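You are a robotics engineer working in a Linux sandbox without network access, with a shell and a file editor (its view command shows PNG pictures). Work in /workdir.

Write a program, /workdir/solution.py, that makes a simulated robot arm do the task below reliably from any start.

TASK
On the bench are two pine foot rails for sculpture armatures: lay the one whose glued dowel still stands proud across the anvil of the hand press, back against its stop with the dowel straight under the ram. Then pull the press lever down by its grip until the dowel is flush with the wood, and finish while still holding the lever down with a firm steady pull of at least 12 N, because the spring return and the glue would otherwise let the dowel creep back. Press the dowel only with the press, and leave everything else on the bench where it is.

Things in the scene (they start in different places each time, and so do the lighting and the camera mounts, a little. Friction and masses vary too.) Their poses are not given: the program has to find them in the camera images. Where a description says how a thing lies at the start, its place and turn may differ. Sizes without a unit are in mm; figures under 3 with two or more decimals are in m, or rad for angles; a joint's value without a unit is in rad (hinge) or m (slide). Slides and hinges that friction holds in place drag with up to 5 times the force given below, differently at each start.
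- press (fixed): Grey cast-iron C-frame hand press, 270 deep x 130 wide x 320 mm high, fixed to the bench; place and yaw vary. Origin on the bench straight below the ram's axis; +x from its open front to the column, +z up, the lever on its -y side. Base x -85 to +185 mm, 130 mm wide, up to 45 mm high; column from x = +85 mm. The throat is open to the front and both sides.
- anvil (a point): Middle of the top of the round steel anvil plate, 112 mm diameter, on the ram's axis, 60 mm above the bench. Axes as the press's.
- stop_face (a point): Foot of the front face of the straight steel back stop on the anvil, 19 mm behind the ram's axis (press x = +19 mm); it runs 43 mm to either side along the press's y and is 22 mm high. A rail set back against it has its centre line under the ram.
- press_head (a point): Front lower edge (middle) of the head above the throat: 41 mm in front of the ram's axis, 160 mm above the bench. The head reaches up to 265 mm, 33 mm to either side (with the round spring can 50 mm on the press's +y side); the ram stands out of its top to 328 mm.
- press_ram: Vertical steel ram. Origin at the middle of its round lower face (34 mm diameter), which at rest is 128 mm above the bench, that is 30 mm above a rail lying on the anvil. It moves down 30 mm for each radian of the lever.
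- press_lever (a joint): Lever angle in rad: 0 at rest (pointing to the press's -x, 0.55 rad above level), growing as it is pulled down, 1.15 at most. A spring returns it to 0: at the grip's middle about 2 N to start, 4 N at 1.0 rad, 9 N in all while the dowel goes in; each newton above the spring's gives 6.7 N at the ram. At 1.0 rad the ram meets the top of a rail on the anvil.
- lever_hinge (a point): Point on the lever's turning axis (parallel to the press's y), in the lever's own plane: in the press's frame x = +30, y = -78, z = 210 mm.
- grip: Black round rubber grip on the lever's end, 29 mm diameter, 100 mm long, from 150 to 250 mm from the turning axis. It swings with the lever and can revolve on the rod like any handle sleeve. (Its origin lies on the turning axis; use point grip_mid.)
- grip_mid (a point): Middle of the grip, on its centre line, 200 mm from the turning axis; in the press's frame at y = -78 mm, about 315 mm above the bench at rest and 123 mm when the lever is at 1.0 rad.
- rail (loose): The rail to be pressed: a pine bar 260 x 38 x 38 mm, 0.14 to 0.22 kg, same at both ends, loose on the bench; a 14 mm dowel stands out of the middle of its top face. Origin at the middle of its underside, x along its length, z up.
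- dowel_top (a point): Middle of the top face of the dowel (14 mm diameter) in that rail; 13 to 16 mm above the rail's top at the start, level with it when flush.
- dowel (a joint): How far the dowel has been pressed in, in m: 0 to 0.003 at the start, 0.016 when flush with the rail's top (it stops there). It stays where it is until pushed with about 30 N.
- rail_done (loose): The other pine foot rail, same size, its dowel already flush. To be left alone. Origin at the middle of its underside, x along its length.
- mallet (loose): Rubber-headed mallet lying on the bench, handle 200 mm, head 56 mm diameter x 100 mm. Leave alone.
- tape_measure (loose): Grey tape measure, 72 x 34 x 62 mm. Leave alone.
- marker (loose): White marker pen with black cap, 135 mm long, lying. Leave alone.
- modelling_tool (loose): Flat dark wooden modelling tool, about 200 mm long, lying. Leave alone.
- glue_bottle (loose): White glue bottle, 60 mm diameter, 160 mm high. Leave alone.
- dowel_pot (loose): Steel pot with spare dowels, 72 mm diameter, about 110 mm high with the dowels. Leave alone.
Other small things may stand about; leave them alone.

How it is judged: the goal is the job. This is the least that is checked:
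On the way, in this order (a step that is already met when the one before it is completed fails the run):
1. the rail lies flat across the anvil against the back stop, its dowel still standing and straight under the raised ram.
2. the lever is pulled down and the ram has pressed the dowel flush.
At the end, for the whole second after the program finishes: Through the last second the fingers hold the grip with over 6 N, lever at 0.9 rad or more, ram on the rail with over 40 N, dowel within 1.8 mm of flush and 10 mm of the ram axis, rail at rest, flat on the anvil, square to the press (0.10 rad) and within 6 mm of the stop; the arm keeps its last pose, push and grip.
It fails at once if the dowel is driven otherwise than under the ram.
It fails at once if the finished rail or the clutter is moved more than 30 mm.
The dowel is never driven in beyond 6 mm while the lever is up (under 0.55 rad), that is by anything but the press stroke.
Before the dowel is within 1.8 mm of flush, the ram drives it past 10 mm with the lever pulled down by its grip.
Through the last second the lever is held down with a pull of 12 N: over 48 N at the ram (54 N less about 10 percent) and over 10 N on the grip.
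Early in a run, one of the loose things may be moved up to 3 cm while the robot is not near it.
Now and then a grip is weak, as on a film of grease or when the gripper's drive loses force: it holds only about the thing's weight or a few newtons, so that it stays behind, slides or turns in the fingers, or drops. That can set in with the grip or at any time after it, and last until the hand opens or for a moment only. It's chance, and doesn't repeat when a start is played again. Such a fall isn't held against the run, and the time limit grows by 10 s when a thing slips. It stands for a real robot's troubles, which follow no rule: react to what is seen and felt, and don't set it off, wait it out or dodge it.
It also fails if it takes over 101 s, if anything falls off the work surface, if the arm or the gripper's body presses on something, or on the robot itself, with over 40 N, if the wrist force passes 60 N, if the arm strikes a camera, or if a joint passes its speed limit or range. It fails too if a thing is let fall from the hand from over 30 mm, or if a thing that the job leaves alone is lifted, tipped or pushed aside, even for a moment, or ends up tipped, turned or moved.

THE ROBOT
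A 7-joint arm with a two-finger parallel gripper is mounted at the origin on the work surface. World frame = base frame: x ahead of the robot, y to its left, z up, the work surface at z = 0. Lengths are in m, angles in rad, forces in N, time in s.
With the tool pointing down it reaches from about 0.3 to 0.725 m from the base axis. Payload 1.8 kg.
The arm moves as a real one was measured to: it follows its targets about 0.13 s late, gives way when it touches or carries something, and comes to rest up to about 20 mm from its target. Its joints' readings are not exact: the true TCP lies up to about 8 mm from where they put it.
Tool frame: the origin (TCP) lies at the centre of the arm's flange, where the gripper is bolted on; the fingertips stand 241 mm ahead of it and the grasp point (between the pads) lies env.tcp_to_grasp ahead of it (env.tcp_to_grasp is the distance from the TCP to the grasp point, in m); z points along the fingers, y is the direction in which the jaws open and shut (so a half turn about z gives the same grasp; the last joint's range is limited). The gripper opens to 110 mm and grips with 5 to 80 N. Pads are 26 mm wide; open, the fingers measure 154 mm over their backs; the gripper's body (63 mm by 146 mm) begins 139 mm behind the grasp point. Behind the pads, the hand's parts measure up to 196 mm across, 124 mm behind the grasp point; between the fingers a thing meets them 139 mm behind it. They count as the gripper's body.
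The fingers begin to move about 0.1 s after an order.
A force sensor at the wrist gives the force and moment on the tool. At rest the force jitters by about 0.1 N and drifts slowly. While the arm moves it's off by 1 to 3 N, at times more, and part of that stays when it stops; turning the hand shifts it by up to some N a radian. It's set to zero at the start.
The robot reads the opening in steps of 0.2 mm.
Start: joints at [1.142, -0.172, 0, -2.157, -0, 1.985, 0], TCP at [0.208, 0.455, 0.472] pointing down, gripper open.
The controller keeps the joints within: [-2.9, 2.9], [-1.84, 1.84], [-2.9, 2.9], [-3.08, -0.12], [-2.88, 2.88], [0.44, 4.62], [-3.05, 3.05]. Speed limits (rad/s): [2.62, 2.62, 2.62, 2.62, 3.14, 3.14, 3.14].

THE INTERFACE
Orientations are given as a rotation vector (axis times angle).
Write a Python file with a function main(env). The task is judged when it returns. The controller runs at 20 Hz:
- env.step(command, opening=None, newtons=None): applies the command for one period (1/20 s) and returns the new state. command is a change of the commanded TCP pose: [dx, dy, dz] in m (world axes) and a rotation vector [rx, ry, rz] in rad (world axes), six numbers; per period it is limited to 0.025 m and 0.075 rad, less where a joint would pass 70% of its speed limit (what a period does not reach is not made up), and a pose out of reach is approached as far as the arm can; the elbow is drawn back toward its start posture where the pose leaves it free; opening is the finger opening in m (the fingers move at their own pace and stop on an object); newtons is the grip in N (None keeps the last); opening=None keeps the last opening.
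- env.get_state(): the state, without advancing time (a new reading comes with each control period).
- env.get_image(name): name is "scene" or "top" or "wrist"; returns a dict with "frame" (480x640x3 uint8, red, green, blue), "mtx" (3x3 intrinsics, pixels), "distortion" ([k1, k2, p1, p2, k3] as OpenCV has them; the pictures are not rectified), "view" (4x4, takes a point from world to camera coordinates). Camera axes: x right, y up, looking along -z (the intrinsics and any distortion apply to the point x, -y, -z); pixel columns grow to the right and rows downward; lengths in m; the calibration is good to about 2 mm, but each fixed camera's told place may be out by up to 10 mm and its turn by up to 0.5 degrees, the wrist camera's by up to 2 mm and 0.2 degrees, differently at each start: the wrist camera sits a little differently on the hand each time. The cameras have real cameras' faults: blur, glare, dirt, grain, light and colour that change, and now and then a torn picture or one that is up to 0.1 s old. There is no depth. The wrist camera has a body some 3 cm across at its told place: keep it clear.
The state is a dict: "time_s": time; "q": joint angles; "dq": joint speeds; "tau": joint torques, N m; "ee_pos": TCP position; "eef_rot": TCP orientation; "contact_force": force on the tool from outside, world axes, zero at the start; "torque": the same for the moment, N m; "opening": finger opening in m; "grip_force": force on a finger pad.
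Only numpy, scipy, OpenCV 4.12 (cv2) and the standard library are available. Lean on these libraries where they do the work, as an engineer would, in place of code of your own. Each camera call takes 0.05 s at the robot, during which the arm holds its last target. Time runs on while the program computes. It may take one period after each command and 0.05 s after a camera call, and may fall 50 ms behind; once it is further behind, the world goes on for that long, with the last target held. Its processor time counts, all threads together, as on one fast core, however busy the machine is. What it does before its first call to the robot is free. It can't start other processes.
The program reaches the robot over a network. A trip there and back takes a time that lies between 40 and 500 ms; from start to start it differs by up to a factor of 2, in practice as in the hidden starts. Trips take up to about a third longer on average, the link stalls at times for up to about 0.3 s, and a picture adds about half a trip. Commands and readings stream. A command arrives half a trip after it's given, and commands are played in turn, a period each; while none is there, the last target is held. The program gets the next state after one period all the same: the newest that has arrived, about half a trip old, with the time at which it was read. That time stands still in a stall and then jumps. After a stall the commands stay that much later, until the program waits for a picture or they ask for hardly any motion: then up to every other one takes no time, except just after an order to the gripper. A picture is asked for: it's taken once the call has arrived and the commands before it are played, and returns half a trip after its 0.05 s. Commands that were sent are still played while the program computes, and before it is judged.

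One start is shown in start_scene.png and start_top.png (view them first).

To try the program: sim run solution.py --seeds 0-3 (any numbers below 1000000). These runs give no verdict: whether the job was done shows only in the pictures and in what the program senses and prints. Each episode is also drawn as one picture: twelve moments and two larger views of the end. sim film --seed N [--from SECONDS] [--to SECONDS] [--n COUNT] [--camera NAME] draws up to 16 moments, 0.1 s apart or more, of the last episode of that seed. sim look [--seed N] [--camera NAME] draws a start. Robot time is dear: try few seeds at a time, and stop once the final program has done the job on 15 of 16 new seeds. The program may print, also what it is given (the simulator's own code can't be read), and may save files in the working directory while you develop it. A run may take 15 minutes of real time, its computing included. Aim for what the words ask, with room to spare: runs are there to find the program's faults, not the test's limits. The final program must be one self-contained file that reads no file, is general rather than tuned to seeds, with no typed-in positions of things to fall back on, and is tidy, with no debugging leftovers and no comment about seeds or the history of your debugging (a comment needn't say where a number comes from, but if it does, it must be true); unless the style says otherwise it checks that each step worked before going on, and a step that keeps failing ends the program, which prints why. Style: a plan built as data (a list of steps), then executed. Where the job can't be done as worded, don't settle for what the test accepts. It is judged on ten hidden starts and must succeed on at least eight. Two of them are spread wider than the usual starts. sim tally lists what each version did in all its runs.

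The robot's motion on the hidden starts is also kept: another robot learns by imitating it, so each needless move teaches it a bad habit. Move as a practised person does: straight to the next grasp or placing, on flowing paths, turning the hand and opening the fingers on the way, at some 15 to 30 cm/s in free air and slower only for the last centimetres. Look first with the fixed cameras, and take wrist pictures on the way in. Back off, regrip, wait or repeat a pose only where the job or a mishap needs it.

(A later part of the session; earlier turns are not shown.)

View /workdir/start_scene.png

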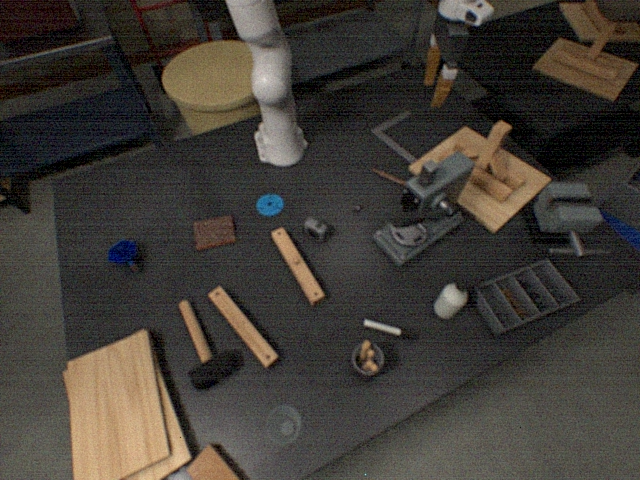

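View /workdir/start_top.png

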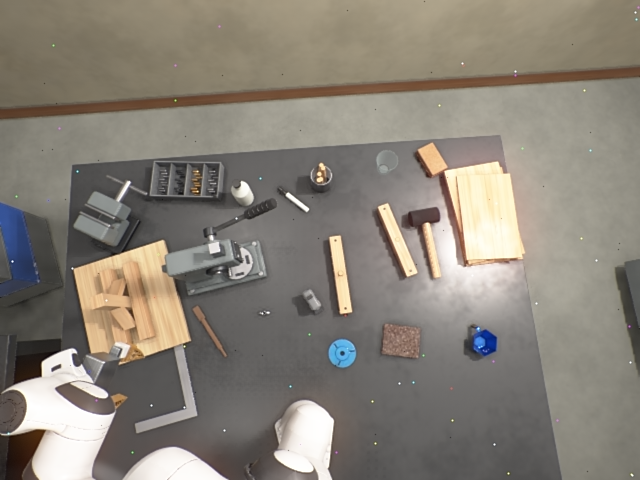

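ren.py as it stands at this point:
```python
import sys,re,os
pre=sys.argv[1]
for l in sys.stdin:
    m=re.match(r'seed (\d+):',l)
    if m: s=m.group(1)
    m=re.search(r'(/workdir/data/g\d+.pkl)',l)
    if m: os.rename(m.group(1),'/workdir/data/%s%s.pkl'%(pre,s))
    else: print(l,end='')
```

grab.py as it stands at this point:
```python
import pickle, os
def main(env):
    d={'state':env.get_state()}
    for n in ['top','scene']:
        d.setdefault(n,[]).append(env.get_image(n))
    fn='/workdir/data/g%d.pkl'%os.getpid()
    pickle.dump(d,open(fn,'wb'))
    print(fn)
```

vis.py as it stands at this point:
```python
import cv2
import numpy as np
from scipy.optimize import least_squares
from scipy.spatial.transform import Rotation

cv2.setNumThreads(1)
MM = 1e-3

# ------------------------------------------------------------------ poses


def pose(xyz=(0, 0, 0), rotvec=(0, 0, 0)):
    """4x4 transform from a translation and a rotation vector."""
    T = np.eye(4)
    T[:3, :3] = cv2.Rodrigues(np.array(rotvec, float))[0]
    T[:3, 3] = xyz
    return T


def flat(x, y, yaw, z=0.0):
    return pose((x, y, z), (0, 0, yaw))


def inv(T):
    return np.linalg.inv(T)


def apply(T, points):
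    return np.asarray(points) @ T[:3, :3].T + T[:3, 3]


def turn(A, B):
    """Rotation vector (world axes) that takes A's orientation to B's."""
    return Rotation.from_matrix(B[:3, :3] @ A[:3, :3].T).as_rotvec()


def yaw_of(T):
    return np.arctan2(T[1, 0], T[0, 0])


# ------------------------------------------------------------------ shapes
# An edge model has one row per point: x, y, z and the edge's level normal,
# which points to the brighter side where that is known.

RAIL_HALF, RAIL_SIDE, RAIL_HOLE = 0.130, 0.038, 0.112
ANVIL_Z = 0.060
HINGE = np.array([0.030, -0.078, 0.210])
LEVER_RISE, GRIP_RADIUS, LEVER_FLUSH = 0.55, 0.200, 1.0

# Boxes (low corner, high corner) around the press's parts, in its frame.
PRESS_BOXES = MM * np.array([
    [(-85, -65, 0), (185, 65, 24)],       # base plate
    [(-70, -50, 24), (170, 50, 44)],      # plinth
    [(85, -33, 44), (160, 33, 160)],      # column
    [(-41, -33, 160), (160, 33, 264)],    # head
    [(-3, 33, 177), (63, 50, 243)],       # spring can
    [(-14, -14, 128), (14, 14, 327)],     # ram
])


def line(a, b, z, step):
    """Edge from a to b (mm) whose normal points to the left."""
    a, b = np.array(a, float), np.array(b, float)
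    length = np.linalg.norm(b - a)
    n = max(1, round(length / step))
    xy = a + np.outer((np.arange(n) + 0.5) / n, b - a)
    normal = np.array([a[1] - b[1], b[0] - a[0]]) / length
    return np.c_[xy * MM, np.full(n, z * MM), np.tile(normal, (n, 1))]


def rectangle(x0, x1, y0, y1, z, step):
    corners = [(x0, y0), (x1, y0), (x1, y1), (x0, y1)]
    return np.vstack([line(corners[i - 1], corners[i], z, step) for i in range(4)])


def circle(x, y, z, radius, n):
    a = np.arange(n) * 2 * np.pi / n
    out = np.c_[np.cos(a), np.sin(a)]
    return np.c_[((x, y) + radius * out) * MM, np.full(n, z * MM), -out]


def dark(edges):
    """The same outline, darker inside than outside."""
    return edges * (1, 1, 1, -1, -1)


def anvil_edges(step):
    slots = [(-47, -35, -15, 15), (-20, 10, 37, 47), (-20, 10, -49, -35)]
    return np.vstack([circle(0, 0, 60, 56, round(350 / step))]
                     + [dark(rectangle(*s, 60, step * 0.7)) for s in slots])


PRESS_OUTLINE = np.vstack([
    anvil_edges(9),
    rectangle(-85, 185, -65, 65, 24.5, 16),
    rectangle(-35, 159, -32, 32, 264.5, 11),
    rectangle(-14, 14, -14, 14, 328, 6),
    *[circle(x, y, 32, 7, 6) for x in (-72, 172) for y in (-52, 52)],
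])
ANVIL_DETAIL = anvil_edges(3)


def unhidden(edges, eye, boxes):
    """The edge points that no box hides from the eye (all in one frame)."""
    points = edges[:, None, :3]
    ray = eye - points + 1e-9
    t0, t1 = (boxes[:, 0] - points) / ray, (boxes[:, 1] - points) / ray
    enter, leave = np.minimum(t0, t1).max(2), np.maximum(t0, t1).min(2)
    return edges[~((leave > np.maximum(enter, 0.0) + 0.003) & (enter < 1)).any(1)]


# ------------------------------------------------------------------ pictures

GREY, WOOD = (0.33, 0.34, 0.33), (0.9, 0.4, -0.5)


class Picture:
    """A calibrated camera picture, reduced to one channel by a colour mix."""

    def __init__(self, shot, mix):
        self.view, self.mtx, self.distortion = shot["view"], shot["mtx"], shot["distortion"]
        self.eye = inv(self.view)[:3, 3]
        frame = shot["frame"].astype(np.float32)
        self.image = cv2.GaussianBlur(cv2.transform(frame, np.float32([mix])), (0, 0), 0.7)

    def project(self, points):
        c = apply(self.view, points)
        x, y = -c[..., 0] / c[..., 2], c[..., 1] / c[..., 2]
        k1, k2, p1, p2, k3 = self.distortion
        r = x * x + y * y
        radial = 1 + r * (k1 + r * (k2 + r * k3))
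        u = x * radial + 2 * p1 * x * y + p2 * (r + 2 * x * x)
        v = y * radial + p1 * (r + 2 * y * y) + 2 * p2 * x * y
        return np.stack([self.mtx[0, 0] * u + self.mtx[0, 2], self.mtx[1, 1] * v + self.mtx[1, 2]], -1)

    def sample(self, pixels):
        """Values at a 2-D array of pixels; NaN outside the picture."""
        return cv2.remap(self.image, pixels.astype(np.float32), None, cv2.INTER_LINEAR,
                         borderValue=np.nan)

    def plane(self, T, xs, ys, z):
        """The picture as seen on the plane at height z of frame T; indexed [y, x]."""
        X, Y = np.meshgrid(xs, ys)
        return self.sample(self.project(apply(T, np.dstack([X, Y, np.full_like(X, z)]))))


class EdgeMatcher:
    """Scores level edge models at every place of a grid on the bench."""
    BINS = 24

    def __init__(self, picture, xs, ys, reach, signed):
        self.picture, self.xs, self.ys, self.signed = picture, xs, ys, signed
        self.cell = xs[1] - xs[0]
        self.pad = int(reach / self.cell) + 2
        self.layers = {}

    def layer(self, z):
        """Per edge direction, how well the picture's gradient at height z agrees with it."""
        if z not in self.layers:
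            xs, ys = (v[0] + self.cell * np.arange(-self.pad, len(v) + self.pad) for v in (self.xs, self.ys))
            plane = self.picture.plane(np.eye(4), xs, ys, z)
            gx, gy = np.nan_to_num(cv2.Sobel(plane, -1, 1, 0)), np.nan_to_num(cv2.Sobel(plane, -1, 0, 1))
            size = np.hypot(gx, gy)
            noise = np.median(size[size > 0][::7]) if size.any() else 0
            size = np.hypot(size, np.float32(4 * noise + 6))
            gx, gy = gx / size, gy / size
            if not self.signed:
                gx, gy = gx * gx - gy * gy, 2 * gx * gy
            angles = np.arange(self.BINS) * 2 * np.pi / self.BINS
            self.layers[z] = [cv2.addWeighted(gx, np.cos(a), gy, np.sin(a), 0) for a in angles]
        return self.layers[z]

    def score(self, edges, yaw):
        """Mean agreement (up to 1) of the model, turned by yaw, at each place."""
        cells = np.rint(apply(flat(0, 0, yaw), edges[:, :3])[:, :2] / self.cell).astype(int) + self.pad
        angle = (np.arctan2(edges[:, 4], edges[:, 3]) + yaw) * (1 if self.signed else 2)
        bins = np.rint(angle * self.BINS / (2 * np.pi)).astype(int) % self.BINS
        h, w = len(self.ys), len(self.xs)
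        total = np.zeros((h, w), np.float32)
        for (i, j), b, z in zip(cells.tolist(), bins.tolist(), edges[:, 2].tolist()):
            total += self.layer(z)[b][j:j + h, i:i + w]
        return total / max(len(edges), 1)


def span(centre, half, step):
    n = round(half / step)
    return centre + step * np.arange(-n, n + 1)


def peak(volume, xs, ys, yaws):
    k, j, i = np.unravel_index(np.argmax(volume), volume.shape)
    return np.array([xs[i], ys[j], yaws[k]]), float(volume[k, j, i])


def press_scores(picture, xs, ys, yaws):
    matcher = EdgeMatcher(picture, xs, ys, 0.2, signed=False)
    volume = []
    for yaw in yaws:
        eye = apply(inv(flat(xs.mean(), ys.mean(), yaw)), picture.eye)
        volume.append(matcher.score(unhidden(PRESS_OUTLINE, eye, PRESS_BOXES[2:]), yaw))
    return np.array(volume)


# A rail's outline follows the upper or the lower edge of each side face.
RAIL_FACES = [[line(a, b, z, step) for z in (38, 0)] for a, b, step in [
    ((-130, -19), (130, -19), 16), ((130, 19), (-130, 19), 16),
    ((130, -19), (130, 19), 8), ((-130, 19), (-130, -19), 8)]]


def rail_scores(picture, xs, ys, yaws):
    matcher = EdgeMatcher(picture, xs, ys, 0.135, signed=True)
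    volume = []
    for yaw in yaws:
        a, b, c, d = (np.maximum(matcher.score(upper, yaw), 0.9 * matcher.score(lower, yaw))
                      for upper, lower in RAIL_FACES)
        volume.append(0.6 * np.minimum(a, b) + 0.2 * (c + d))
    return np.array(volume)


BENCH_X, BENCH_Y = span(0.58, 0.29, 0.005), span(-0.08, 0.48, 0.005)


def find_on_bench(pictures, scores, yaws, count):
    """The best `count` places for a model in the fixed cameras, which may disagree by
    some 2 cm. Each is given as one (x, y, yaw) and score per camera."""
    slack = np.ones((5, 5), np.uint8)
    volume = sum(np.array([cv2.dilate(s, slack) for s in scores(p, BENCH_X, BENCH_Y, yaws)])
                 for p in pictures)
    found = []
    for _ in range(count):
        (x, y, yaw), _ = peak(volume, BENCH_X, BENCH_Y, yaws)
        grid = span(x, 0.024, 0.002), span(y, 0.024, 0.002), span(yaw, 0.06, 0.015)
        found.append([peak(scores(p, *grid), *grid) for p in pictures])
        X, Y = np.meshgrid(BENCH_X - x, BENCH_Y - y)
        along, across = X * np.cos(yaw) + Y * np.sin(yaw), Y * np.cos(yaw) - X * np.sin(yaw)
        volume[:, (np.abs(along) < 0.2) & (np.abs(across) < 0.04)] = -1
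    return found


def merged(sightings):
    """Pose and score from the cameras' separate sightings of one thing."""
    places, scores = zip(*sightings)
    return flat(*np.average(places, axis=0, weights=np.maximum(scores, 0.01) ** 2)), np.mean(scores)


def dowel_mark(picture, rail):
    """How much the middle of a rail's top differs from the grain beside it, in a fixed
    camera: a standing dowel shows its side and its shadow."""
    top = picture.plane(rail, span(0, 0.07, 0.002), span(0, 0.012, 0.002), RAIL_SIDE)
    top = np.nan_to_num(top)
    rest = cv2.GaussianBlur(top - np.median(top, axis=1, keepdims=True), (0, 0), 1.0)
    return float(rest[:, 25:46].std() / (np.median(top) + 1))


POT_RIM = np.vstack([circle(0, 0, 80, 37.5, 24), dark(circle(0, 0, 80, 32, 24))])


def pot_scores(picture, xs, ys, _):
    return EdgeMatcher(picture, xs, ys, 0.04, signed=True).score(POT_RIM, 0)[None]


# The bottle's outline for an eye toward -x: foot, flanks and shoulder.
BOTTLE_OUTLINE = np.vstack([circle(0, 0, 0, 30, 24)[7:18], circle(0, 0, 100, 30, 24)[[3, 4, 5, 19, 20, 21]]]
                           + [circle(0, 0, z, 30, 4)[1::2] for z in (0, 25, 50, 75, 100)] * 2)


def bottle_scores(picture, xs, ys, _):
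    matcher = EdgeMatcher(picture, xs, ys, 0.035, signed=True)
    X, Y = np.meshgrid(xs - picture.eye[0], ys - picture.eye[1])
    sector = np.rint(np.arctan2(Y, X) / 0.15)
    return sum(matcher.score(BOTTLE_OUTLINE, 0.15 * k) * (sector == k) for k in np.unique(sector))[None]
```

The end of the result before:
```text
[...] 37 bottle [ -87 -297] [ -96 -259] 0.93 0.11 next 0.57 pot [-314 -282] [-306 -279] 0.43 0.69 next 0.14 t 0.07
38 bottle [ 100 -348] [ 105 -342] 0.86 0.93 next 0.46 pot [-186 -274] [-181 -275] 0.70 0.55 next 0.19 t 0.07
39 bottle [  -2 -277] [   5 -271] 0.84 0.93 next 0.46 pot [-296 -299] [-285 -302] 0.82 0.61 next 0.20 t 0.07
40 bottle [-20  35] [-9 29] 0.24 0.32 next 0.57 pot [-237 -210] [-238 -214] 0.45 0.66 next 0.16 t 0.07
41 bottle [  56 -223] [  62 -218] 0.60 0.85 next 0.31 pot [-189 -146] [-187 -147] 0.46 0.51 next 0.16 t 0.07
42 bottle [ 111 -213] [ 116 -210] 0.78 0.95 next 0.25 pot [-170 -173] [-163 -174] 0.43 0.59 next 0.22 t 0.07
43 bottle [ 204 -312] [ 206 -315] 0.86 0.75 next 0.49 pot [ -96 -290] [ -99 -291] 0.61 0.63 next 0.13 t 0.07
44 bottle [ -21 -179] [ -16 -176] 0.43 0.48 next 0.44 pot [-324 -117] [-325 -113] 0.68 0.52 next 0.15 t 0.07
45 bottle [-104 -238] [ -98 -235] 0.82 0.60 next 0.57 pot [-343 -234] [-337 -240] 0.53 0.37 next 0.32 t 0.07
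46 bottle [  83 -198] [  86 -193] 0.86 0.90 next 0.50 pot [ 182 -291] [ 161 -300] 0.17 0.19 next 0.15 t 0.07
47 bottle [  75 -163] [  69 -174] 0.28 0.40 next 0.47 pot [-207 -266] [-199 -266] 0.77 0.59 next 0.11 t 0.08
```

```bash
cd /workdir; cat > ctl.py <<'E'


def fit_edges(picture, guess, edges, sigmas, screens=(), reaches=(10, 5, 3)):
    """Refine a pose by pulling the model's edges onto the picture's. `sigmas` says how far
    the guess may be out (x, y, z, then three turns, in the model's frame); `screens` are
    (frame, boxes) that may hide the model. Returns the pose and the share of edges found."""
    for frame, boxes in screens:
        local = np.c_[apply(inv(frame) @ guess, edges[:, :3]), np.arange(len(edges))]
        edges = edges[unhidden(local, apply(inv(frame), picture.eye), boxes)[:, 3].astype(int)]
    pixels = picture.project(apply(guess, edges[:, :3]))
    edges = edges[((pixels > 12) & (pixels < np.array(picture.image.shape[::-1]) - 12)).all(1)]
    if len(edges) < 20:
        return guess, 0.0
    points, tangents = edges[:, :3], np.c_[edges[:, 4], -edges[:, 3], np.zeros(len(edges))]
    rows, shift = np.arange(len(edges)), np.zeros(6)

    def seen(shift, points):
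        return picture.project(apply(guess @ pose(shift[:3], shift[3:]), points))

    for reach in reaches:
        pixels = seen(shift, points)
        along = seen(shift, points + MM * tangents) - pixels
        normals = np.c_[along[:, 1], -along[:, 0]] / np.linalg.norm(along, axis=1, keepdims=True)
        steps = span(0, reach + 1, 0.5)
        profiles = picture.sample(pixels[:, None] + steps[:, None] * normals[:, None])
        slopes = np.nan_to_num(profiles[:, 4:] - profiles[:, :-4])
        steps = steps[2:-2]
        best = np.argmax(slopes * np.exp(-0.5 * (steps / reach) ** 2), axis=1).clip(1, len(steps) - 2)
        a, b, c = (slopes[rows, best + k] for k in (-1, 0, 1))
        offsets = steps[best] + np.clip(0.25 * (a - c) / np.minimum(a - 2 * b + c, -1e-3), -0.5, 0.5)
        weights = np.clip(b / max(0.5 * np.quantile(b, 0.75), 3.0), 0, 1)

        def misses(shift):
            return ((seen(shift, points) - pixels) * normals).sum(1) - offsets

        shift = least_squares(lambda s: np.r_[0.5 * weights * misses(s), s / sigmas], shift,
                              loss="soft_l1", f_scale=0.6, x_scale=sigmas, max_nfev=8).x
    return guess @ pose(shift[:3], shift[3:]), np.mean((np.abs(misses(shift)) < 1.8) & (weights > 0.4))


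# The half of a rail that the wrist camera sees: x points away from the robot.
RAIL_SIDES = [line((-128, -19), (30, -19), 38, 5), line((30, 19), (-128, 19), 38, 5)]
RAIL_END = np.vstack([line((-130, 17), (-130, -17), 38, 2), dark(circle(-RAIL_HOLE / MM, 0, 38, 4.3, 12))])
RAIL_DETAIL = np.vstack(RAIL_SIDES + [RAIL_END])


def rail_from_wrist(picture, guess, screens, slack):
    """Pose of the rail lying on the bench within `slack` of the guess, and the fit's quality."""
    grid = span(guess[0, 3], slack, 0.002), span(guess[1, 3], slack, 0.002), span(yaw_of(guess), 0.4, 0.025)
    matcher = EdgeMatcher(picture, *grid[:2], 0.135, signed=True)
    X, Y = np.meshgrid(grid[0] - guess[0, 3], grid[1] - guess[1, 3])
    volume = [np.minimum(*(matcher.score(side[::2], yaw) for side in RAIL_SIDES))
              + 0.6 * matcher.score(RAIL_END, yaw) - 3 * np.hypot(X, Y) for yaw in grid[2]]
    place, _ = peak(np.array(volume), *grid)
    return fit_edges(picture, flat(*place), RAIL_DETAIL, (0.01, 0.01, 0.003, 1e-4, 1e-4, 0.1), screens, (5, 3))


def ring_strength(picture, rail, z):
    """How clearly a complete circle of the dowel's size shows at height z over the rail's middle."""
    angles, radii = np.arange(32) * np.pi / 16, span(0.007, 0.002, 0.0005)
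    ring = np.dstack([np.outer(np.cos(angles), radii), np.outer(np.sin(angles), radii), np.full((32, 9), z)])
    best = 0.0
    for dx, dy in itertools.product(span(0, 0.0015, 0.0005), repeat=2):
        values = np.nan_to_num(picture.sample(picture.project(apply(rail, ring + (dx, dy, 0)))))
        step = np.maximum(values[:, 1], values[:, 7]) - values[:, 3:6].min(1)
        best = max(best, np.quantile(step, 0.25) / (values.mean() + 1))
    return best


def anvil_from_wrist(picture, guess, screens):
    """Pose of the press from its anvil, and the fit's quality."""
    grid = span(guess[0, 3], 0.03, 0.0015), span(guess[1, 3], 0.03, 0.0015), span(yaw_of(guess), 0.08, 0.02)
    matcher = EdgeMatcher(picture, *grid[:2], 0.06, signed=True)
    edges = unhidden(ANVIL_DETAIL, apply(inv(guess), picture.eye), PRESS_BOXES[2:])
    place, _ = peak(np.array([matcher.score(edges, yaw) for yaw in grid[2]]), *grid)
    press = flat(*place)
    return fit_edges(picture, press, ANVIL_DETAIL, (0.01, 0.01, 0.006, 1e-4, 1e-4, 0.03),
                     [(press, PRESS_BOXES[2:])] + screens, (7, 4, 3))


# ------------------------------------------------------------------ routes
# A "hand" pose is the tool's orientation at the grasp point.

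TCP_BEHIND = 0.2224
CAMERA = np.array([0.071, 0.018, -0.202])
DOWN = pose(rotvec=(np.pi, 0, 0))


def finger_boxes(opening):
    inner, outer = opening / 2 - 0.002, opening / 2 + 0.03
    return np.array([[(-0.016, inner, -0.139), (0.016, outer, 0.021)],
                     [(-0.016, -outer, -0.139), (0.016, -inner, 0.021)]])


def hand_balls(opening):
    """Balls (x, y, z, radius) that cover the wrist, the gripper and the camera."""
    balls = [(0, 0, -0.255, 0.055), (0, 0, -0.32, 0.065), (*CAMERA, 0.022), (0.045, 0.01, -0.215, 0.025)]
    for side in (-1, 1):
        balls += [(0, side * y, z, 0.038) for y in (0.015, 0.047) for z in (-0.2, -0.165)]
        balls += [(0, side * y, -0.13, 0.026) for y in (0.04, 0.076)]
        balls += [(0, side * (opening / 2 + 0.012), z, 0.014) for z in np.linspace(-0.1, 0.006, 6)]
    return np.array(balls)


def rail_balls(in_hand):
    centres = [(x, 0, 0.019) for x in np.linspace(-0.113, 0.113, 9)] + [(0, 0, 0.034)]
    return np.c_[apply(in_hand, centres), np.full(len(centres), 0.022)]


# An obstacle is a box (frame, low corner, high corner) grown by a radius.

def lever_frame(press, angle):
    """At the hinge; -x runs along the lever and z is its upper side."""
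    return press @ pose(HINGE, (0, LEVER_RISE - angle, 0))


def press_obstacles(press):
    anvil = (press, (-0.04, -0.04, 0), (0.04, 0.04, ANVIL_Z - 0.016), 0.016)
    lever = (lever_frame(press, 0), (-0.245, 0, 0), (0, 0, 0), 0.016)
    return [(press, *box, 0) for box in PRESS_BOXES] + [anvil, lever]


def rail_obstacle(rail):
    return rail, (-RAIL_HALF, -RAIL_SIDE / 2, 0), (RAIL_HALF, RAIL_SIDE / 2, RAIL_SIDE), 0


def clearance(hands, balls, obstacles):
    """Least distance from the balls to the obstacles, for each hand pose."""
    centres = balls[:, :3] @ hands[:, :3, :3].transpose(0, 2, 1) + hands[:, None, :3, 3]
    gaps = []
    for frame, low, high, radius in obstacles:
        local = (centres - frame[:3, 3]) @ frame[:3, :3]
        out = np.maximum(low - local, local - high)
        gaps.append(np.linalg.norm(np.maximum(out, 0), axis=2) + np.minimum(out.max(2), 0) - radius)
    return (np.min(gaps, axis=0) - balls[:, 3]).min(1)


def spare_reach(hands):
    """How far the wrist centre is inside the band that the elbow can reach with ease."""
    axis = hands[:, :3, 2]
    wrist = hands[:, :3, 3] - (TCP_BEHIND + 0.107) * axis
    outward = wrist * (1, 1, 0)
    outward -= axis * (outward * axis).sum(1, keepdims=True)
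    wrist -= 0.088 * outward / np.linalg.norm(outward, axis=1, keepdims=True)
    distance = np.linalg.norm(wrist - (0, 0, 0.333), axis=1)
    return np.minimum(distance - 0.21, 0.685 - distance)


def curve(keys, n=200):
    """A smooth path of n poses from the first key pose to the last, drawn toward those between."""
    first = Rotation.from_matrix(keys[0][:3, :3])
    controls = [np.r_[key[:3, 3], turn(keys[0], key)] for key in keys]
    degree = min(2, len(keys) - 1)
    knots = np.r_[[0] * degree, np.linspace(0, 1, len(keys) - degree + 1), [1] * degree]
    values = BSpline(knots, controls, degree)(np.linspace(0, 1, n))
    path = np.tile(np.eye(4), (n, 1, 1))
    path[:, :3, :3] = (Rotation.from_rotvec(values[:, 3:]) * first).as_matrix()
    path[:, :3, 3] = values[:, :3]
    return path


def moved(T, offset):
    """T shifted by an offset in world axes."""
    return pose(offset) @ T


def backed(hand, distance):
    """The hand drawn back along its fingers."""
    return hand @ pose((0, 0, -distance))


DETOURS = sorted(itertools.product(span(0, 0.15, 0.05), span(0, 0.12, 0.06), (0, 0.05, 0.1, 0.17, 0.25)),
                 key=np.linalg.norm)


def route(leaving, arriving, balls, obstacles, margin=0.035):
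    """Key poses of the most direct path that keeps its distance from the obstacles."""
    middle = curve([leaving[-1], arriving[0]], 3)[1]
    ends = np.array([leaving[0], arriving[-1]])
    end_gaps, end_reach = clearance(ends, balls, obstacles), min(0, spare_reach(ends).min())
    best = None
    for detour in [None] + DETOURS[1:]:
        keys = leaving + ([] if detour is None else [moved(middle, detour)]) + arriving
        path = curve(keys, 36)
        from_ends = np.linalg.norm(path[:, None, :3, 3] - ends[:, :3, 3], axis=2)
        wanted = np.minimum(margin, (end_gaps - 0.006 + 0.15 * from_ends).min(1))
        lack = max((wanted - clearance(path, balls, obstacles)).max(), (end_reach - spare_reach(path)).max())
        cost = 25 * max(lack, 0) + (0 if detour is None else np.linalg.norm(detour))
        if best is None or cost < best[0]:
            best = cost, keys
        if detour is not None and np.linalg.norm(detour) >= best[0] or best[0] == 0:
            break
    return best[1]


# ------------------------------------------------------------------ the arm

PERIOD = 0.05


class Setback(Exception):
    """A step did not work."""


class Arm:
    """Streams hand poses to the robot and trims away the arm's standing error."""

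    def __init__(self, env):
        self.env = env
        self.to_hand = pose((0, 0, env.tcp_to_grasp))
        self.read(env.get_state())
        self.target = self.hand
        self.sent = self.hand @ inv(self.to_hand)
        self.trim = np.zeros(6)
        self.recent = collections.deque([self.target] * 12, maxlen=12)
        self.error = np.zeros(6)

    def read(self, state):
        self.state = state
        self.hand = pose(state["ee_pos"], state["eef_rot"]) @ self.to_hand
        self.force = np.array(state["contact_force"])
        self.opening = state["opening"]

    def step(self, target=None, trim=1.0, **grip):
        """One period toward the target. `trim` weights the correction of each of the six axes."""
        if target is not None:
            self.target = target
        wanted = pose(self.target[:3, 3] + self.trim[:3], self.trim[3:]) @ pose(-self.target[:3, 3]) @ self.target
        wanted = wanted @ inv(self.to_hand)
        shift, spin = wanted[:3, 3] - self.sent[:3, 3], turn(self.sent, wanted)
        command = np.r_[shift, spin] / max(1, np.linalg.norm(shift) / 0.024, np.linalg.norm(spin) / 0.072)
        self.sent = pose(self.sent[:3, 3] + command[:3], command[3:]) @ pose(-self.sent[:3, 3]) @ self.sent
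        self.read(self.env.step(command, **grip))

        # The reading is several periods old, so it is compared with the nearest recent target.
        self.recent.append(self.target)
        past = np.array(self.recent)[:8]
        errors = np.c_[past[:, :3, 3] - self.hand[:3, 3],
                       Rotation.from_matrix(past[:, :3, :3] @ self.hand[:3, :3].T).as_rotvec()]
        self.error = errors[np.argmin(np.linalg.norm(errors * (1, 1, 1, 0.2, 0.2, 0.2), axis=1))]
        speed = np.linalg.norm((errors[0] - errors[-1]) * (1, 1, 1, 0.2, 0.2, 0.2)) / (7 * PERIOD)
        gain = 0.085 / (1 + (speed / 0.12) ** 4)
        limit = np.repeat((0.025, 0.08), 3)
        self.trim = np.clip(self.trim + gain * trim * self.error, -limit, limit)

    def move(self, keys, speed=0.28, landing=0.25, watch=None, trim=1.0, **grip):
        """Follow a curve of key poses from the present target. The speed dies away with the
        time constant `landing`. Stops early, returning True, once `watch` says so."""
        path = curve(keys)
        turns = Rotation.from_matrix(path[1:, :3, :3] @ path[:-1, :3, :3].transpose(0, 2, 1)).as_rotvec()
        strides = np.c_[np.diff(path[:, :3, 3], axis=0), 0.26 * turns]
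        lengths = np.linalg.norm(strides, axis=1) + 1e-9
        done = np.cumsum(lengths) - lengths / 2
        left = lengths.sum() - done
        bend = np.linalg.norm(np.gradient(strides / lengths[:, None], axis=0), axis=1) / lengths
        speeds = np.minimum.reduce([np.full_like(done, speed), np.sqrt(1.4 * done), np.sqrt(0.7 * left),
                                    0.02 + left / landing, np.sqrt(0.7 / (bend + 1e-6)) + 0.02])
        speeds = np.sqrt((speeds ** 2 + 1.4 * np.abs(done[:, None] - done)).min(1))
        times = np.r_[0, np.cumsum(lengths / speeds)]
        ticks = np.linspace(0, times[-1], int(times[-1] / PERIOD) + 2)[1:]
        targets = np.tile(np.eye(4), (len(ticks), 1, 1))
        targets[:, :3, :3] = Slerp(times, Rotation.from_matrix(path[:, :3, :3]))(ticks).as_matrix()
        targets[:, :3, 3] = interp1d(times, path[:, :3, 3], axis=0)(ticks)
        for target in targets:
            self.step(target, trim, **grip)
            grip = {}
            if watch and watch():
                return True
        return False

    def hold(self, seconds, until=None, trim=1.0):
        """Keep the target for a while, or until the condition is met (then returns True)."""
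        for _ in range(round(seconds / PERIOD)):
            if until and until():
                return True
            self.step(trim=trim)
        return False

    def offset(self):
        return np.linalg.norm(self.target[:3, 3] - self.hand[:3, 3])

    def look(self):
        """A wrist picture; the readings are those of the same moment."""
        shot = self.env.get_image("wrist")
        self.read(self.env.get_state())
        self.recent.extend([self.target] * 5)
        return shot

    def set_fingers(self, opening, newtons=None, trim=0.0):
        """Order the fingers and wait until they have moved and come to rest."""
        before, still = self.opening, 0
        self.step(trim=trim, opening=opening, newtons=newtons)
        for _ in range(50):
            last, time = self.opening, self.state["time_s"]
            self.step(trim=trim)
            if self.state["time_s"] > time:
                still = still + 1 if abs(self.opening - last) < 0.0005 else 0
            if still >= 2 and abs(self.opening - before) > 0.003:
                break
E
cat > job.py <<'E'


RAIL_OPENING, LEVER_OPENING = 0.060, 0.075
GRASP_Z = 0.027
HOVER = 0.11


def rail_grasp(tilt, offset):
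    """The hand in the rail's frame: at the near end, leaning toward the robot."""
    return pose((-offset, 0, GRASP_Z), (0, -tilt, 0)) @ DOWN


def on_anvil(press, x, y, lift):
    return press @ flat(x, y, -np.pi / 2, ANVIL_Z + lift)


def main(env):
    arm = Arm(env)
    shots = [env.get_image(n) for n in ("top", "scene")]
    grey, wood = ([Picture(s, mix) for s in shots] for mix in (GREY, WOOD))
    press, _ = merged(find_on_bench(grey, press_scores, span(np.pi / 2, 0.9, 0.06), 1)[0])
    rails = find_on_bench(wood, rail_scores, span(0, np.pi / 2, 0.05), 2)
    rails.sort(key=lambda r: -sum(dowel_mark(p, flat(*x[0])) for p, x in zip(grey, r)))
    rail, other = (merged(r)[0] for r in rails)
    pot, _ = merged(find_on_bench(grey, pot_scores, [0], 1)[0])
    obstacles = press_obstacles(press) + [rail_obstacle(other), (pot, (-.02, -.02, 0), (.02, .02, .09), .025)]
    grasp = rail_grasp(0.2, 0.1)
    hover = backed(rail @ grasp, HOVER)
    arm.move(route([arm.target], [backed(hover, 0.05), hover], hand_balls(0.08), obstacles), opening=RAIL_OPENING, landing=0.1)
    arm.hold(0.15)
    shot = arm.look()
    seen, q = rail_from_wrist(Picture(shot, CHROMA), rail, [(arm.hand, finger_boxes(arm.opening))], 0.05)
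    g = Picture(shot, GREY)
    print('rail', q, (inv(rail) @ seen)[:3, 3], ring_strength(g, seen, .038), ring_strength(g, seen, .0525))
    rail = seen
    goal = rail @ grasp
    arm.move([arm.target, backed(goal, 0.05), goal], speed=0.18)
    arm.hold(0.6, lambda: arm.offset() < 0.004)
    print('grasp err', (inv(goal) @ arm.hand)[:3, 3], turn(goal, arm.hand), arm.state['time_s'])
    arm.set_fingers(0.0, 70)
    print('closed', arm.opening, arm.state['grip_force'], arm.force, arm.state['time_s'])
    rel = inv(rail) @ arm.hand
    in_hand = inv(pose((rel[0, 3], 0, rel[2, 3]), (0, -np.arctan2(rel[0, 2], -rel[2, 2]), 0)) @ DOWN)
    front = on_anvil(press, -0.095, 0.008, 0.025) @ inv(in_hand)
    balls = np.vstack([hand_balls(RAIL_SIDE), rail_balls(in_hand)])
    arm.move(route([arm.target, moved(arm.target, (0, 0, 0.05)), moved(arm.target, (0, 0, 0.10))], [front], balls, obstacles, 0.03), speed=0.22, landing=0.1)
    arm.hold(0.15)
    shot = arm.look()
    fingers = [(arm.hand, finger_boxes(arm.opening))]
    held, q = fit_edges(Picture(shot, CHROMA), arm.hand @ in_hand, RAIL_DETAIL, (.005, .002, .004, 1e-4, .03, .01), fingers)
    d = inv(arm.hand @ in_hand) @ held
    print('held', q, d[:3, 3], turn(np.eye(4), d))
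    in_hand = inv(arm.hand) @ held
    seen, q = anvil_from_wrist(Picture(shot, GREY), press, [(held, np.array([rail_obstacle(held)[1:3]]))])
    print('anvil', q, (inv(press) @ seen)[:3, 3], turn(press, seen))
    press = seen
    at = lambda *a: on_anvil(press, *a) @ inv(in_hand)
    arm.move([arm.target, at(-0.05, 0.002, 0.022), at(-0.032, 0, 0.004), at(-0.02, 0, 0.002)], speed=0.1)
    print('land', (inv(press) @ arm.hand @ in_hand)[:3, 3], arm.force)
    arm.move([arm.target, at(-0.01, 0, -0.003), at(0.006, 0, -0.003)], speed=0.04, trim=0)
    arm.hold(0.5, trim=0)
    print('seat', (inv(press) @ arm.hand @ in_hand)[:3, 3], arm.force, arm.state['time_s'])
    arm.look()
    arm.set_fingers(RAIL_OPENING)
    shot = arm.look()
    fingers = [(arm.hand, finger_boxes(arm.opening))]
    rail, q = fit_edges(Picture(shot, CHROMA), on_anvil(press, 0, 0, 0), RAIL_DETAIL, (.01, .01, .003, 1e-4, .01, .05), fingers + [(press, PRESS_BOXES[2:])])
    seen, q2 = anvil_from_wrist(Picture(shot, GREY), press, [(rail, np.array([rail_obstacle(rail)[1:3]]))])
    print('placed', q, q2, (inv(seen) @ rail)[:3, 3], yaw_of(inv(seen) @ rail) + np.pi / 2, (inv(press) @ seen)[:3, 3], turn(press, seen))

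    def on_grip(angle):
        return lever_frame(press, angle) @ pose((-GRIP_RADIUS, 0, -0.003)) @ flat(0, 0, np.pi) @ DOWN
    goal = on_grip(0)
    keys = route([arm.target, backed(arm.target, 0.08)], [backed(goal, 0.1), goal], hand_balls(RAIL_OPENING), press_obstacles(press) + [rail_obstacle(rail)])
    arm.move(keys)
    arm.hold(0.6, lambda: arm.offset() < 0.004)
    print('grip err', (inv(goal) @ arm.hand)[:3, 3], turn(goal, arm.hand), arm.force, arm.state['time_s'])
    f0 = arm.force
    arm.look()
    arm.set_fingers(0.0, 70)
    print('closed', arm.opening, arm.state['grip_force'], arm.force)
    a = 0
    for i in range(200):
        p = apply(inv(lever_frame(press, 0)), arm.hand[:3, 3])
        m = np.arctan2(-p[2], -p[0])
        f = (arm.force - f0) @ lever_frame(press, m)[:3, :3]
        if i % 3 == 0:
            print('%.2f cmd %.3f meas %.3f r %.4f y %.4f' % (arm.state['time_s'], a, m, np.hypot(p[0], p[2]), p[1]), f.round(1), turn(on_grip(m), arm.hand).round(3), arm.opening)
        if f[2] > 30 or a > 1.3:
            break
        a += 0.02 if a < 0.9 else 0.005
        arm.step(on_grip(a), trim=0)
    arm.hold(1.0, trim=0)
    print(arm.force - f0)
    arm.look()
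E
sed -i 's/^GREY, WOOD = .*/GREY, WOOD, CHROMA = (0.33, 0.34, 0.33), (0.9, 0.4, -0.5), (1.0, 0.3, -0.9)/; s/^import cv2/import collections\nimport itertools\n\nimport cv2/; s/^from scipy.optimize/from scipy.interpolate import BSpline, interp1d\nfrom scipy.optimize/; s/import Rotation$/import Rotation, Slerp/' vis.py
cat > rec.py <<'E'


import os, pickle, traceback
np.set_printoptions(precision=4, suppress=True, linewidth=160)
_main = main
class _Rec:
    def __init__(s, env): s.env=env; s.tcp_to_grasp=env.tcp_to_grasp; s.log=[]; s.pics=[]
    def step(s,c,**k):
        st=s.env.step(c,**k); s.log.append((np.array(c),k,st)); return st
    def get_state(s): return s.env.get_state()
    def get_image(s,n):
        im=s.env.get_image(n); s.pics.append((n,im,s.env.get_state(),len(s.log))); return im
def main(env):
    r=_Rec(env); s0=env.get_state()
    try: _main(r)
    except Exception: print(traceback.format_exc())
    fn='/workdir/data/g%d.pkl'%os.getpid()
    pickle.dump(dict(log=r.log,pics=r.pics,s0=s0),open(fn,'wb')); print(fn)
E
cat > go.sh <<'E'
cd /workdir; cat vis.py ctl.py job.py > solution.py; cat solution.py $3 rec.py > dev.py; sim run dev.py --seeds $1 | python3 ren.py $2
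E
bash go.sh 12 a
```

```text
seed 12: ran (27.61 s, 0.67 s of it while the program computed)
  peaks (forces smoothed over 0.04 s; joint_speed as a share of its limit): {'wrist_N': 32.56, 'joint_speed': 0.4}
  printed:
    rail 0.8924731182795699 [-0.0076  0.0063  0.0064] 0.023496734 0.25083426
    grasp err [-0.0033 -0.0005 -0.0014] [-0.0014  0.0095 -0.0005] 6.6833
    closed 0.035719999999999995 69.98074979775993 [-0.7175  0.7794  1.7426] 7.2333
    held 0.8382352941176471 [ 0.0009 -0.001   0.001 ] [ 0.     -0.1279 -0.0059]
    anvil 0.9769230769230769 [ 0.0041 -0.0028  0.0014] [-0.    -0.    -0.004]
    land [-0.0404  0.0049  0.0732] [ 0.2948  0.455  -1.1137]
    seat [-0.0024 -0.0027  0.068 ] [-0.887  -0.1441  2.5861] 12.8667
    placed 0.8253968253968254 0.0 [ 0.024  -0.0304  0.0621] -0.08251221400008957 [-0.0287  0.0256 -0.0014] [0.   0.   0.08]
    grip err [-0.002  -0.0068  0.0016] [-0.0083  0.009  -0.0015] [ 0.3606  0.1569 -0.4524] 17.8417
    closed 0.02538 69.99554350095082 [-1.1355  0.9814  0.931 ]
    18.64 cmd 0.000 meas 0.017 r 0.2027 y 0.0044 [-0.2  1.6  1.5] [-0.033  0.013 -0.005] 0.02538
    18.78 cmd 0.060 meas 0.017 r 0.2028 y 0.0044 [0.3 1.9 2. ] [-0.035  0.012 -0.005] 0.02538
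    18.91 cmd 0.120 meas 0.017 r 0.2028 y 0.0043 [-0.5  3.3  3.4] [-0.036  0.011 -0.005] 0.02538
    19.09 cmd 0.180 meas 0.050 r 0.2027 y 0.0042 [-1.2  4.2  3.7] [-0.03   0.006 -0.01 ] 0.02538
    19.24 cmd 0.240 meas 0.107 r 0.2026 y 0.0039 [0.1 3.9 3.2] [-0.029  0.007 -0.01 ] 0.02538
    19.39 cmd 0.300 meas 0.172 r 0.2026 y 0.0036 [-0.6  2.6  3.8] [-0.03   0.008 -0.009] 0.02538
    19.51 cmd 0.360 meas 0.220 r 0.2026 y 0.0035 [0.3 3.3 3.6] [-0.031  0.008 -0.008] 0.02538
    19.69 cmd 0.420 meas 0.293 r 0.2025 y 0.0032 [0.  2.7 3.9] [-0.03   0.006 -0.006] 0.02538
    19.83 cmd 0.480 meas 0.349 r 0.2024 y 0.0030 [0.2 1.9 3.4] [-0.029  0.005 -0.005] 0.02538
    19.99 cmd 0.540 meas 0.410 r 0.2024 y 0.0028 [0.2 1.7 4.2] [-0.028  0.004 -0.003] 0.02538
    20.13 cmd 0.600 meas 0.467 r 0.2023 y 0.0026 [0.  2.7 4.6] [-0.026  0.004 -0.003] 0.02538
    20.27 cmd 0.660 meas 0.520 r 0.2023 y 0.0024 [0.1 1.8 8.4] [-0.022  0.001 -0.002] 0.02538
    20.44 cmd 0.720 meas 0.562 r 0.2021 y 0.0023 [0.6 1.2 7.8] [ 0.002 -0.006 -0.   ] 0.02538
    20.58 cmd 0.780 meas 0.605 r 0.2021 y 0.0022 [0.9 0.8 6.5] [ 0.014 -0.015 -0.   ] 0.02538
    20.73 cmd 0.840 meas 0.650 r 0.2020 y 0.0022 [-0.4 -0.7  7.3] [ 0.028 -0.027 -0.001] 0.02538
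    20.88 cmd 0.900 meas 0.696 r 0.2019 y 0.0021 [0.8 0.1 7.3] [ 0.038 -0.035 -0.002] 0.02538
    21.04 cmd 0.915 meas 0.760 r 0.2018 y 0.0020 [1.8 0.  7.3] [ 0.041 -0.036 -0.004] 0.02538
    21.18 cmd 0.930 meas 0.815 r 0.2018 y 0.0019 [2.5 0.2 6.7] [ 0.039 -0.035 -0.005] 0.02538
    21.34 cmd 0.945 meas 0.852 r 0.2018 y 0.0018 [1.8 0.9 7.8] [ 0.03  -0.03  -0.005] 0.02538
    21.48 cmd 0.960 meas 0.862 r 0.2017 y 0.0018 [1.3 0.  7.1] [ 0.033 -0.031 -0.005] 0.02538
    21.64 cmd 0.975 meas 0.869 r 0.2017 y 0.0018 [0.8 0.2 7.9] [ 0.039 -0.033 -0.006] 0.02538
    21.78 cmd 0.990 meas 0.882 r 0.2017 y 0.0018 [1.  0.4 7.5] [ 0.04  -0.034 -0.006] 0.02538
    21.92 cmd 1.005 meas 0.896 r 0.2017 y 0.0018 [ 1.5 -0.4  6.8] [ 0.039 -0.033 -0.006] 0.02538
    22.09 cmd 1.020 meas 0.915 r 0.2016 y 0.0018 [ 1.5 -0.   6.7] [ 0.038 -0.032 -0.006] 0.02538
    22.24 cmd 1.035 meas 0.930 r 0.2016 y 0.0018 [1.6 0.2 7.3] [ 0.038 -0.032 -0.006] 0.02538
    22.38 cmd 1.050 meas 0.944 r 0.2016 y 0.0018 [1.4 0.6 7.2] [ 0.037 -0.032 -0.007] 0.02538
    22.54 cmd 1.065 meas 0.960 r 0.2016 y 0.0017 [1.  0.3 7. ] [ 0.037 -0.033 -0.007] 0.02538
    22.68 cmd 1.080 meas 0.974 r 0.2016 y 0.0017 [1.8 0.6 7. ] [ 0.036 -0.033 -0.008] 0.02538
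    22.84 cmd 1.095 meas 0.991 r 0.2016 y 0.0017 [1.4 0.6 7.1] [ 0.035 -0.033 -0.008] 0.02538
    22.99 cmd 1.110 meas 1.006 r 0.2015 y 0.0017 [1.8 0.5 8.1] [ 0.034 -0.033 -0.009] 0.02538
    23.12 cmd 1.125 meas 1.009 r 0.2015 y 0.0016 [2.2 2.4 8.8] [ 0.043 -0.037 -0.009] 0.02538
    23.28 cmd 1.140 meas 1.010 r 0.2015 y 0.0015 [ 2.3  2.6 11.5] [ 0.054 -0.042 -0.01 ] 0.02538
    23.44 cmd 1.155 meas 1.011 r 0.2014 y 0.0016 [ 2.2  3.3 13.4] [ 0.067 -0.046 -0.011] 0.02538
    23.59 cmd 1.170 meas 1.012 r 0.2014 y 0.0016 [ 1.9  3.4 15. ] [ 0.08  -0.051 -0.012] 0.02538
    23.75 cmd 1.185 meas 1.013 r 0.2013 y 0.0016 [ 1.8  3.6 17. ] [ 0.093 -0.056 -0.012] 0.02538
    23.88 cmd 1.200 meas 1.014 r 0.2013 y 0.0016 [ 2.1  3.9 18.4] [ 0.103 -0.06  -0.013] 0.02538
    24.04 cmd 1.215 meas 1.014 r 0.2012 y 0.0016 [ 1.8  4.1 20.1] [ 0.117 -0.065 -0.014] 0.02538
    24.17 cmd 1.230 meas 1.015 r 0.2011 y 0.0016 [ 1.7  4.4 21.4] [ 0.128 -0.069 -0.015] 0.02538
    24.32 cmd 1.245 meas 1.016 r 0.2011 y 0.0016 [ 1.3  4.8 23.5] [ 0.141 -0.074 -0.015] 0.02538
    24.49 cmd 1.260 meas 1.017 r 0.2010 y 0.0016 [ 1.1  4.5 25.2] [ 0.156 -0.08  -0.017] 0.02538
    24.62 cmd 1.275 meas 1.018 r 0.2009 y 0.0016 [ 1.   4.8 26.8] [ 0.167 -0.084 -0.018] 0.02538
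    24.75 cmd 1.290 meas 1.018 r 0.2009 y 0.0016 [ 1.3  5.4 28.2] [ 0.178 -0.087 -0.018] 0.02538
    24.94 cmd 1.305 meas 1.019 r 0.2008 y 0.0016 [ 0.5  6.1 29.5] [ 0.195 -0.092 -0.018] 0.02538
    [-10.0531 -13.7971  27.8687]
seed 12 drawn, picture: /workdir/pics/film_50_12.png
1 run
```

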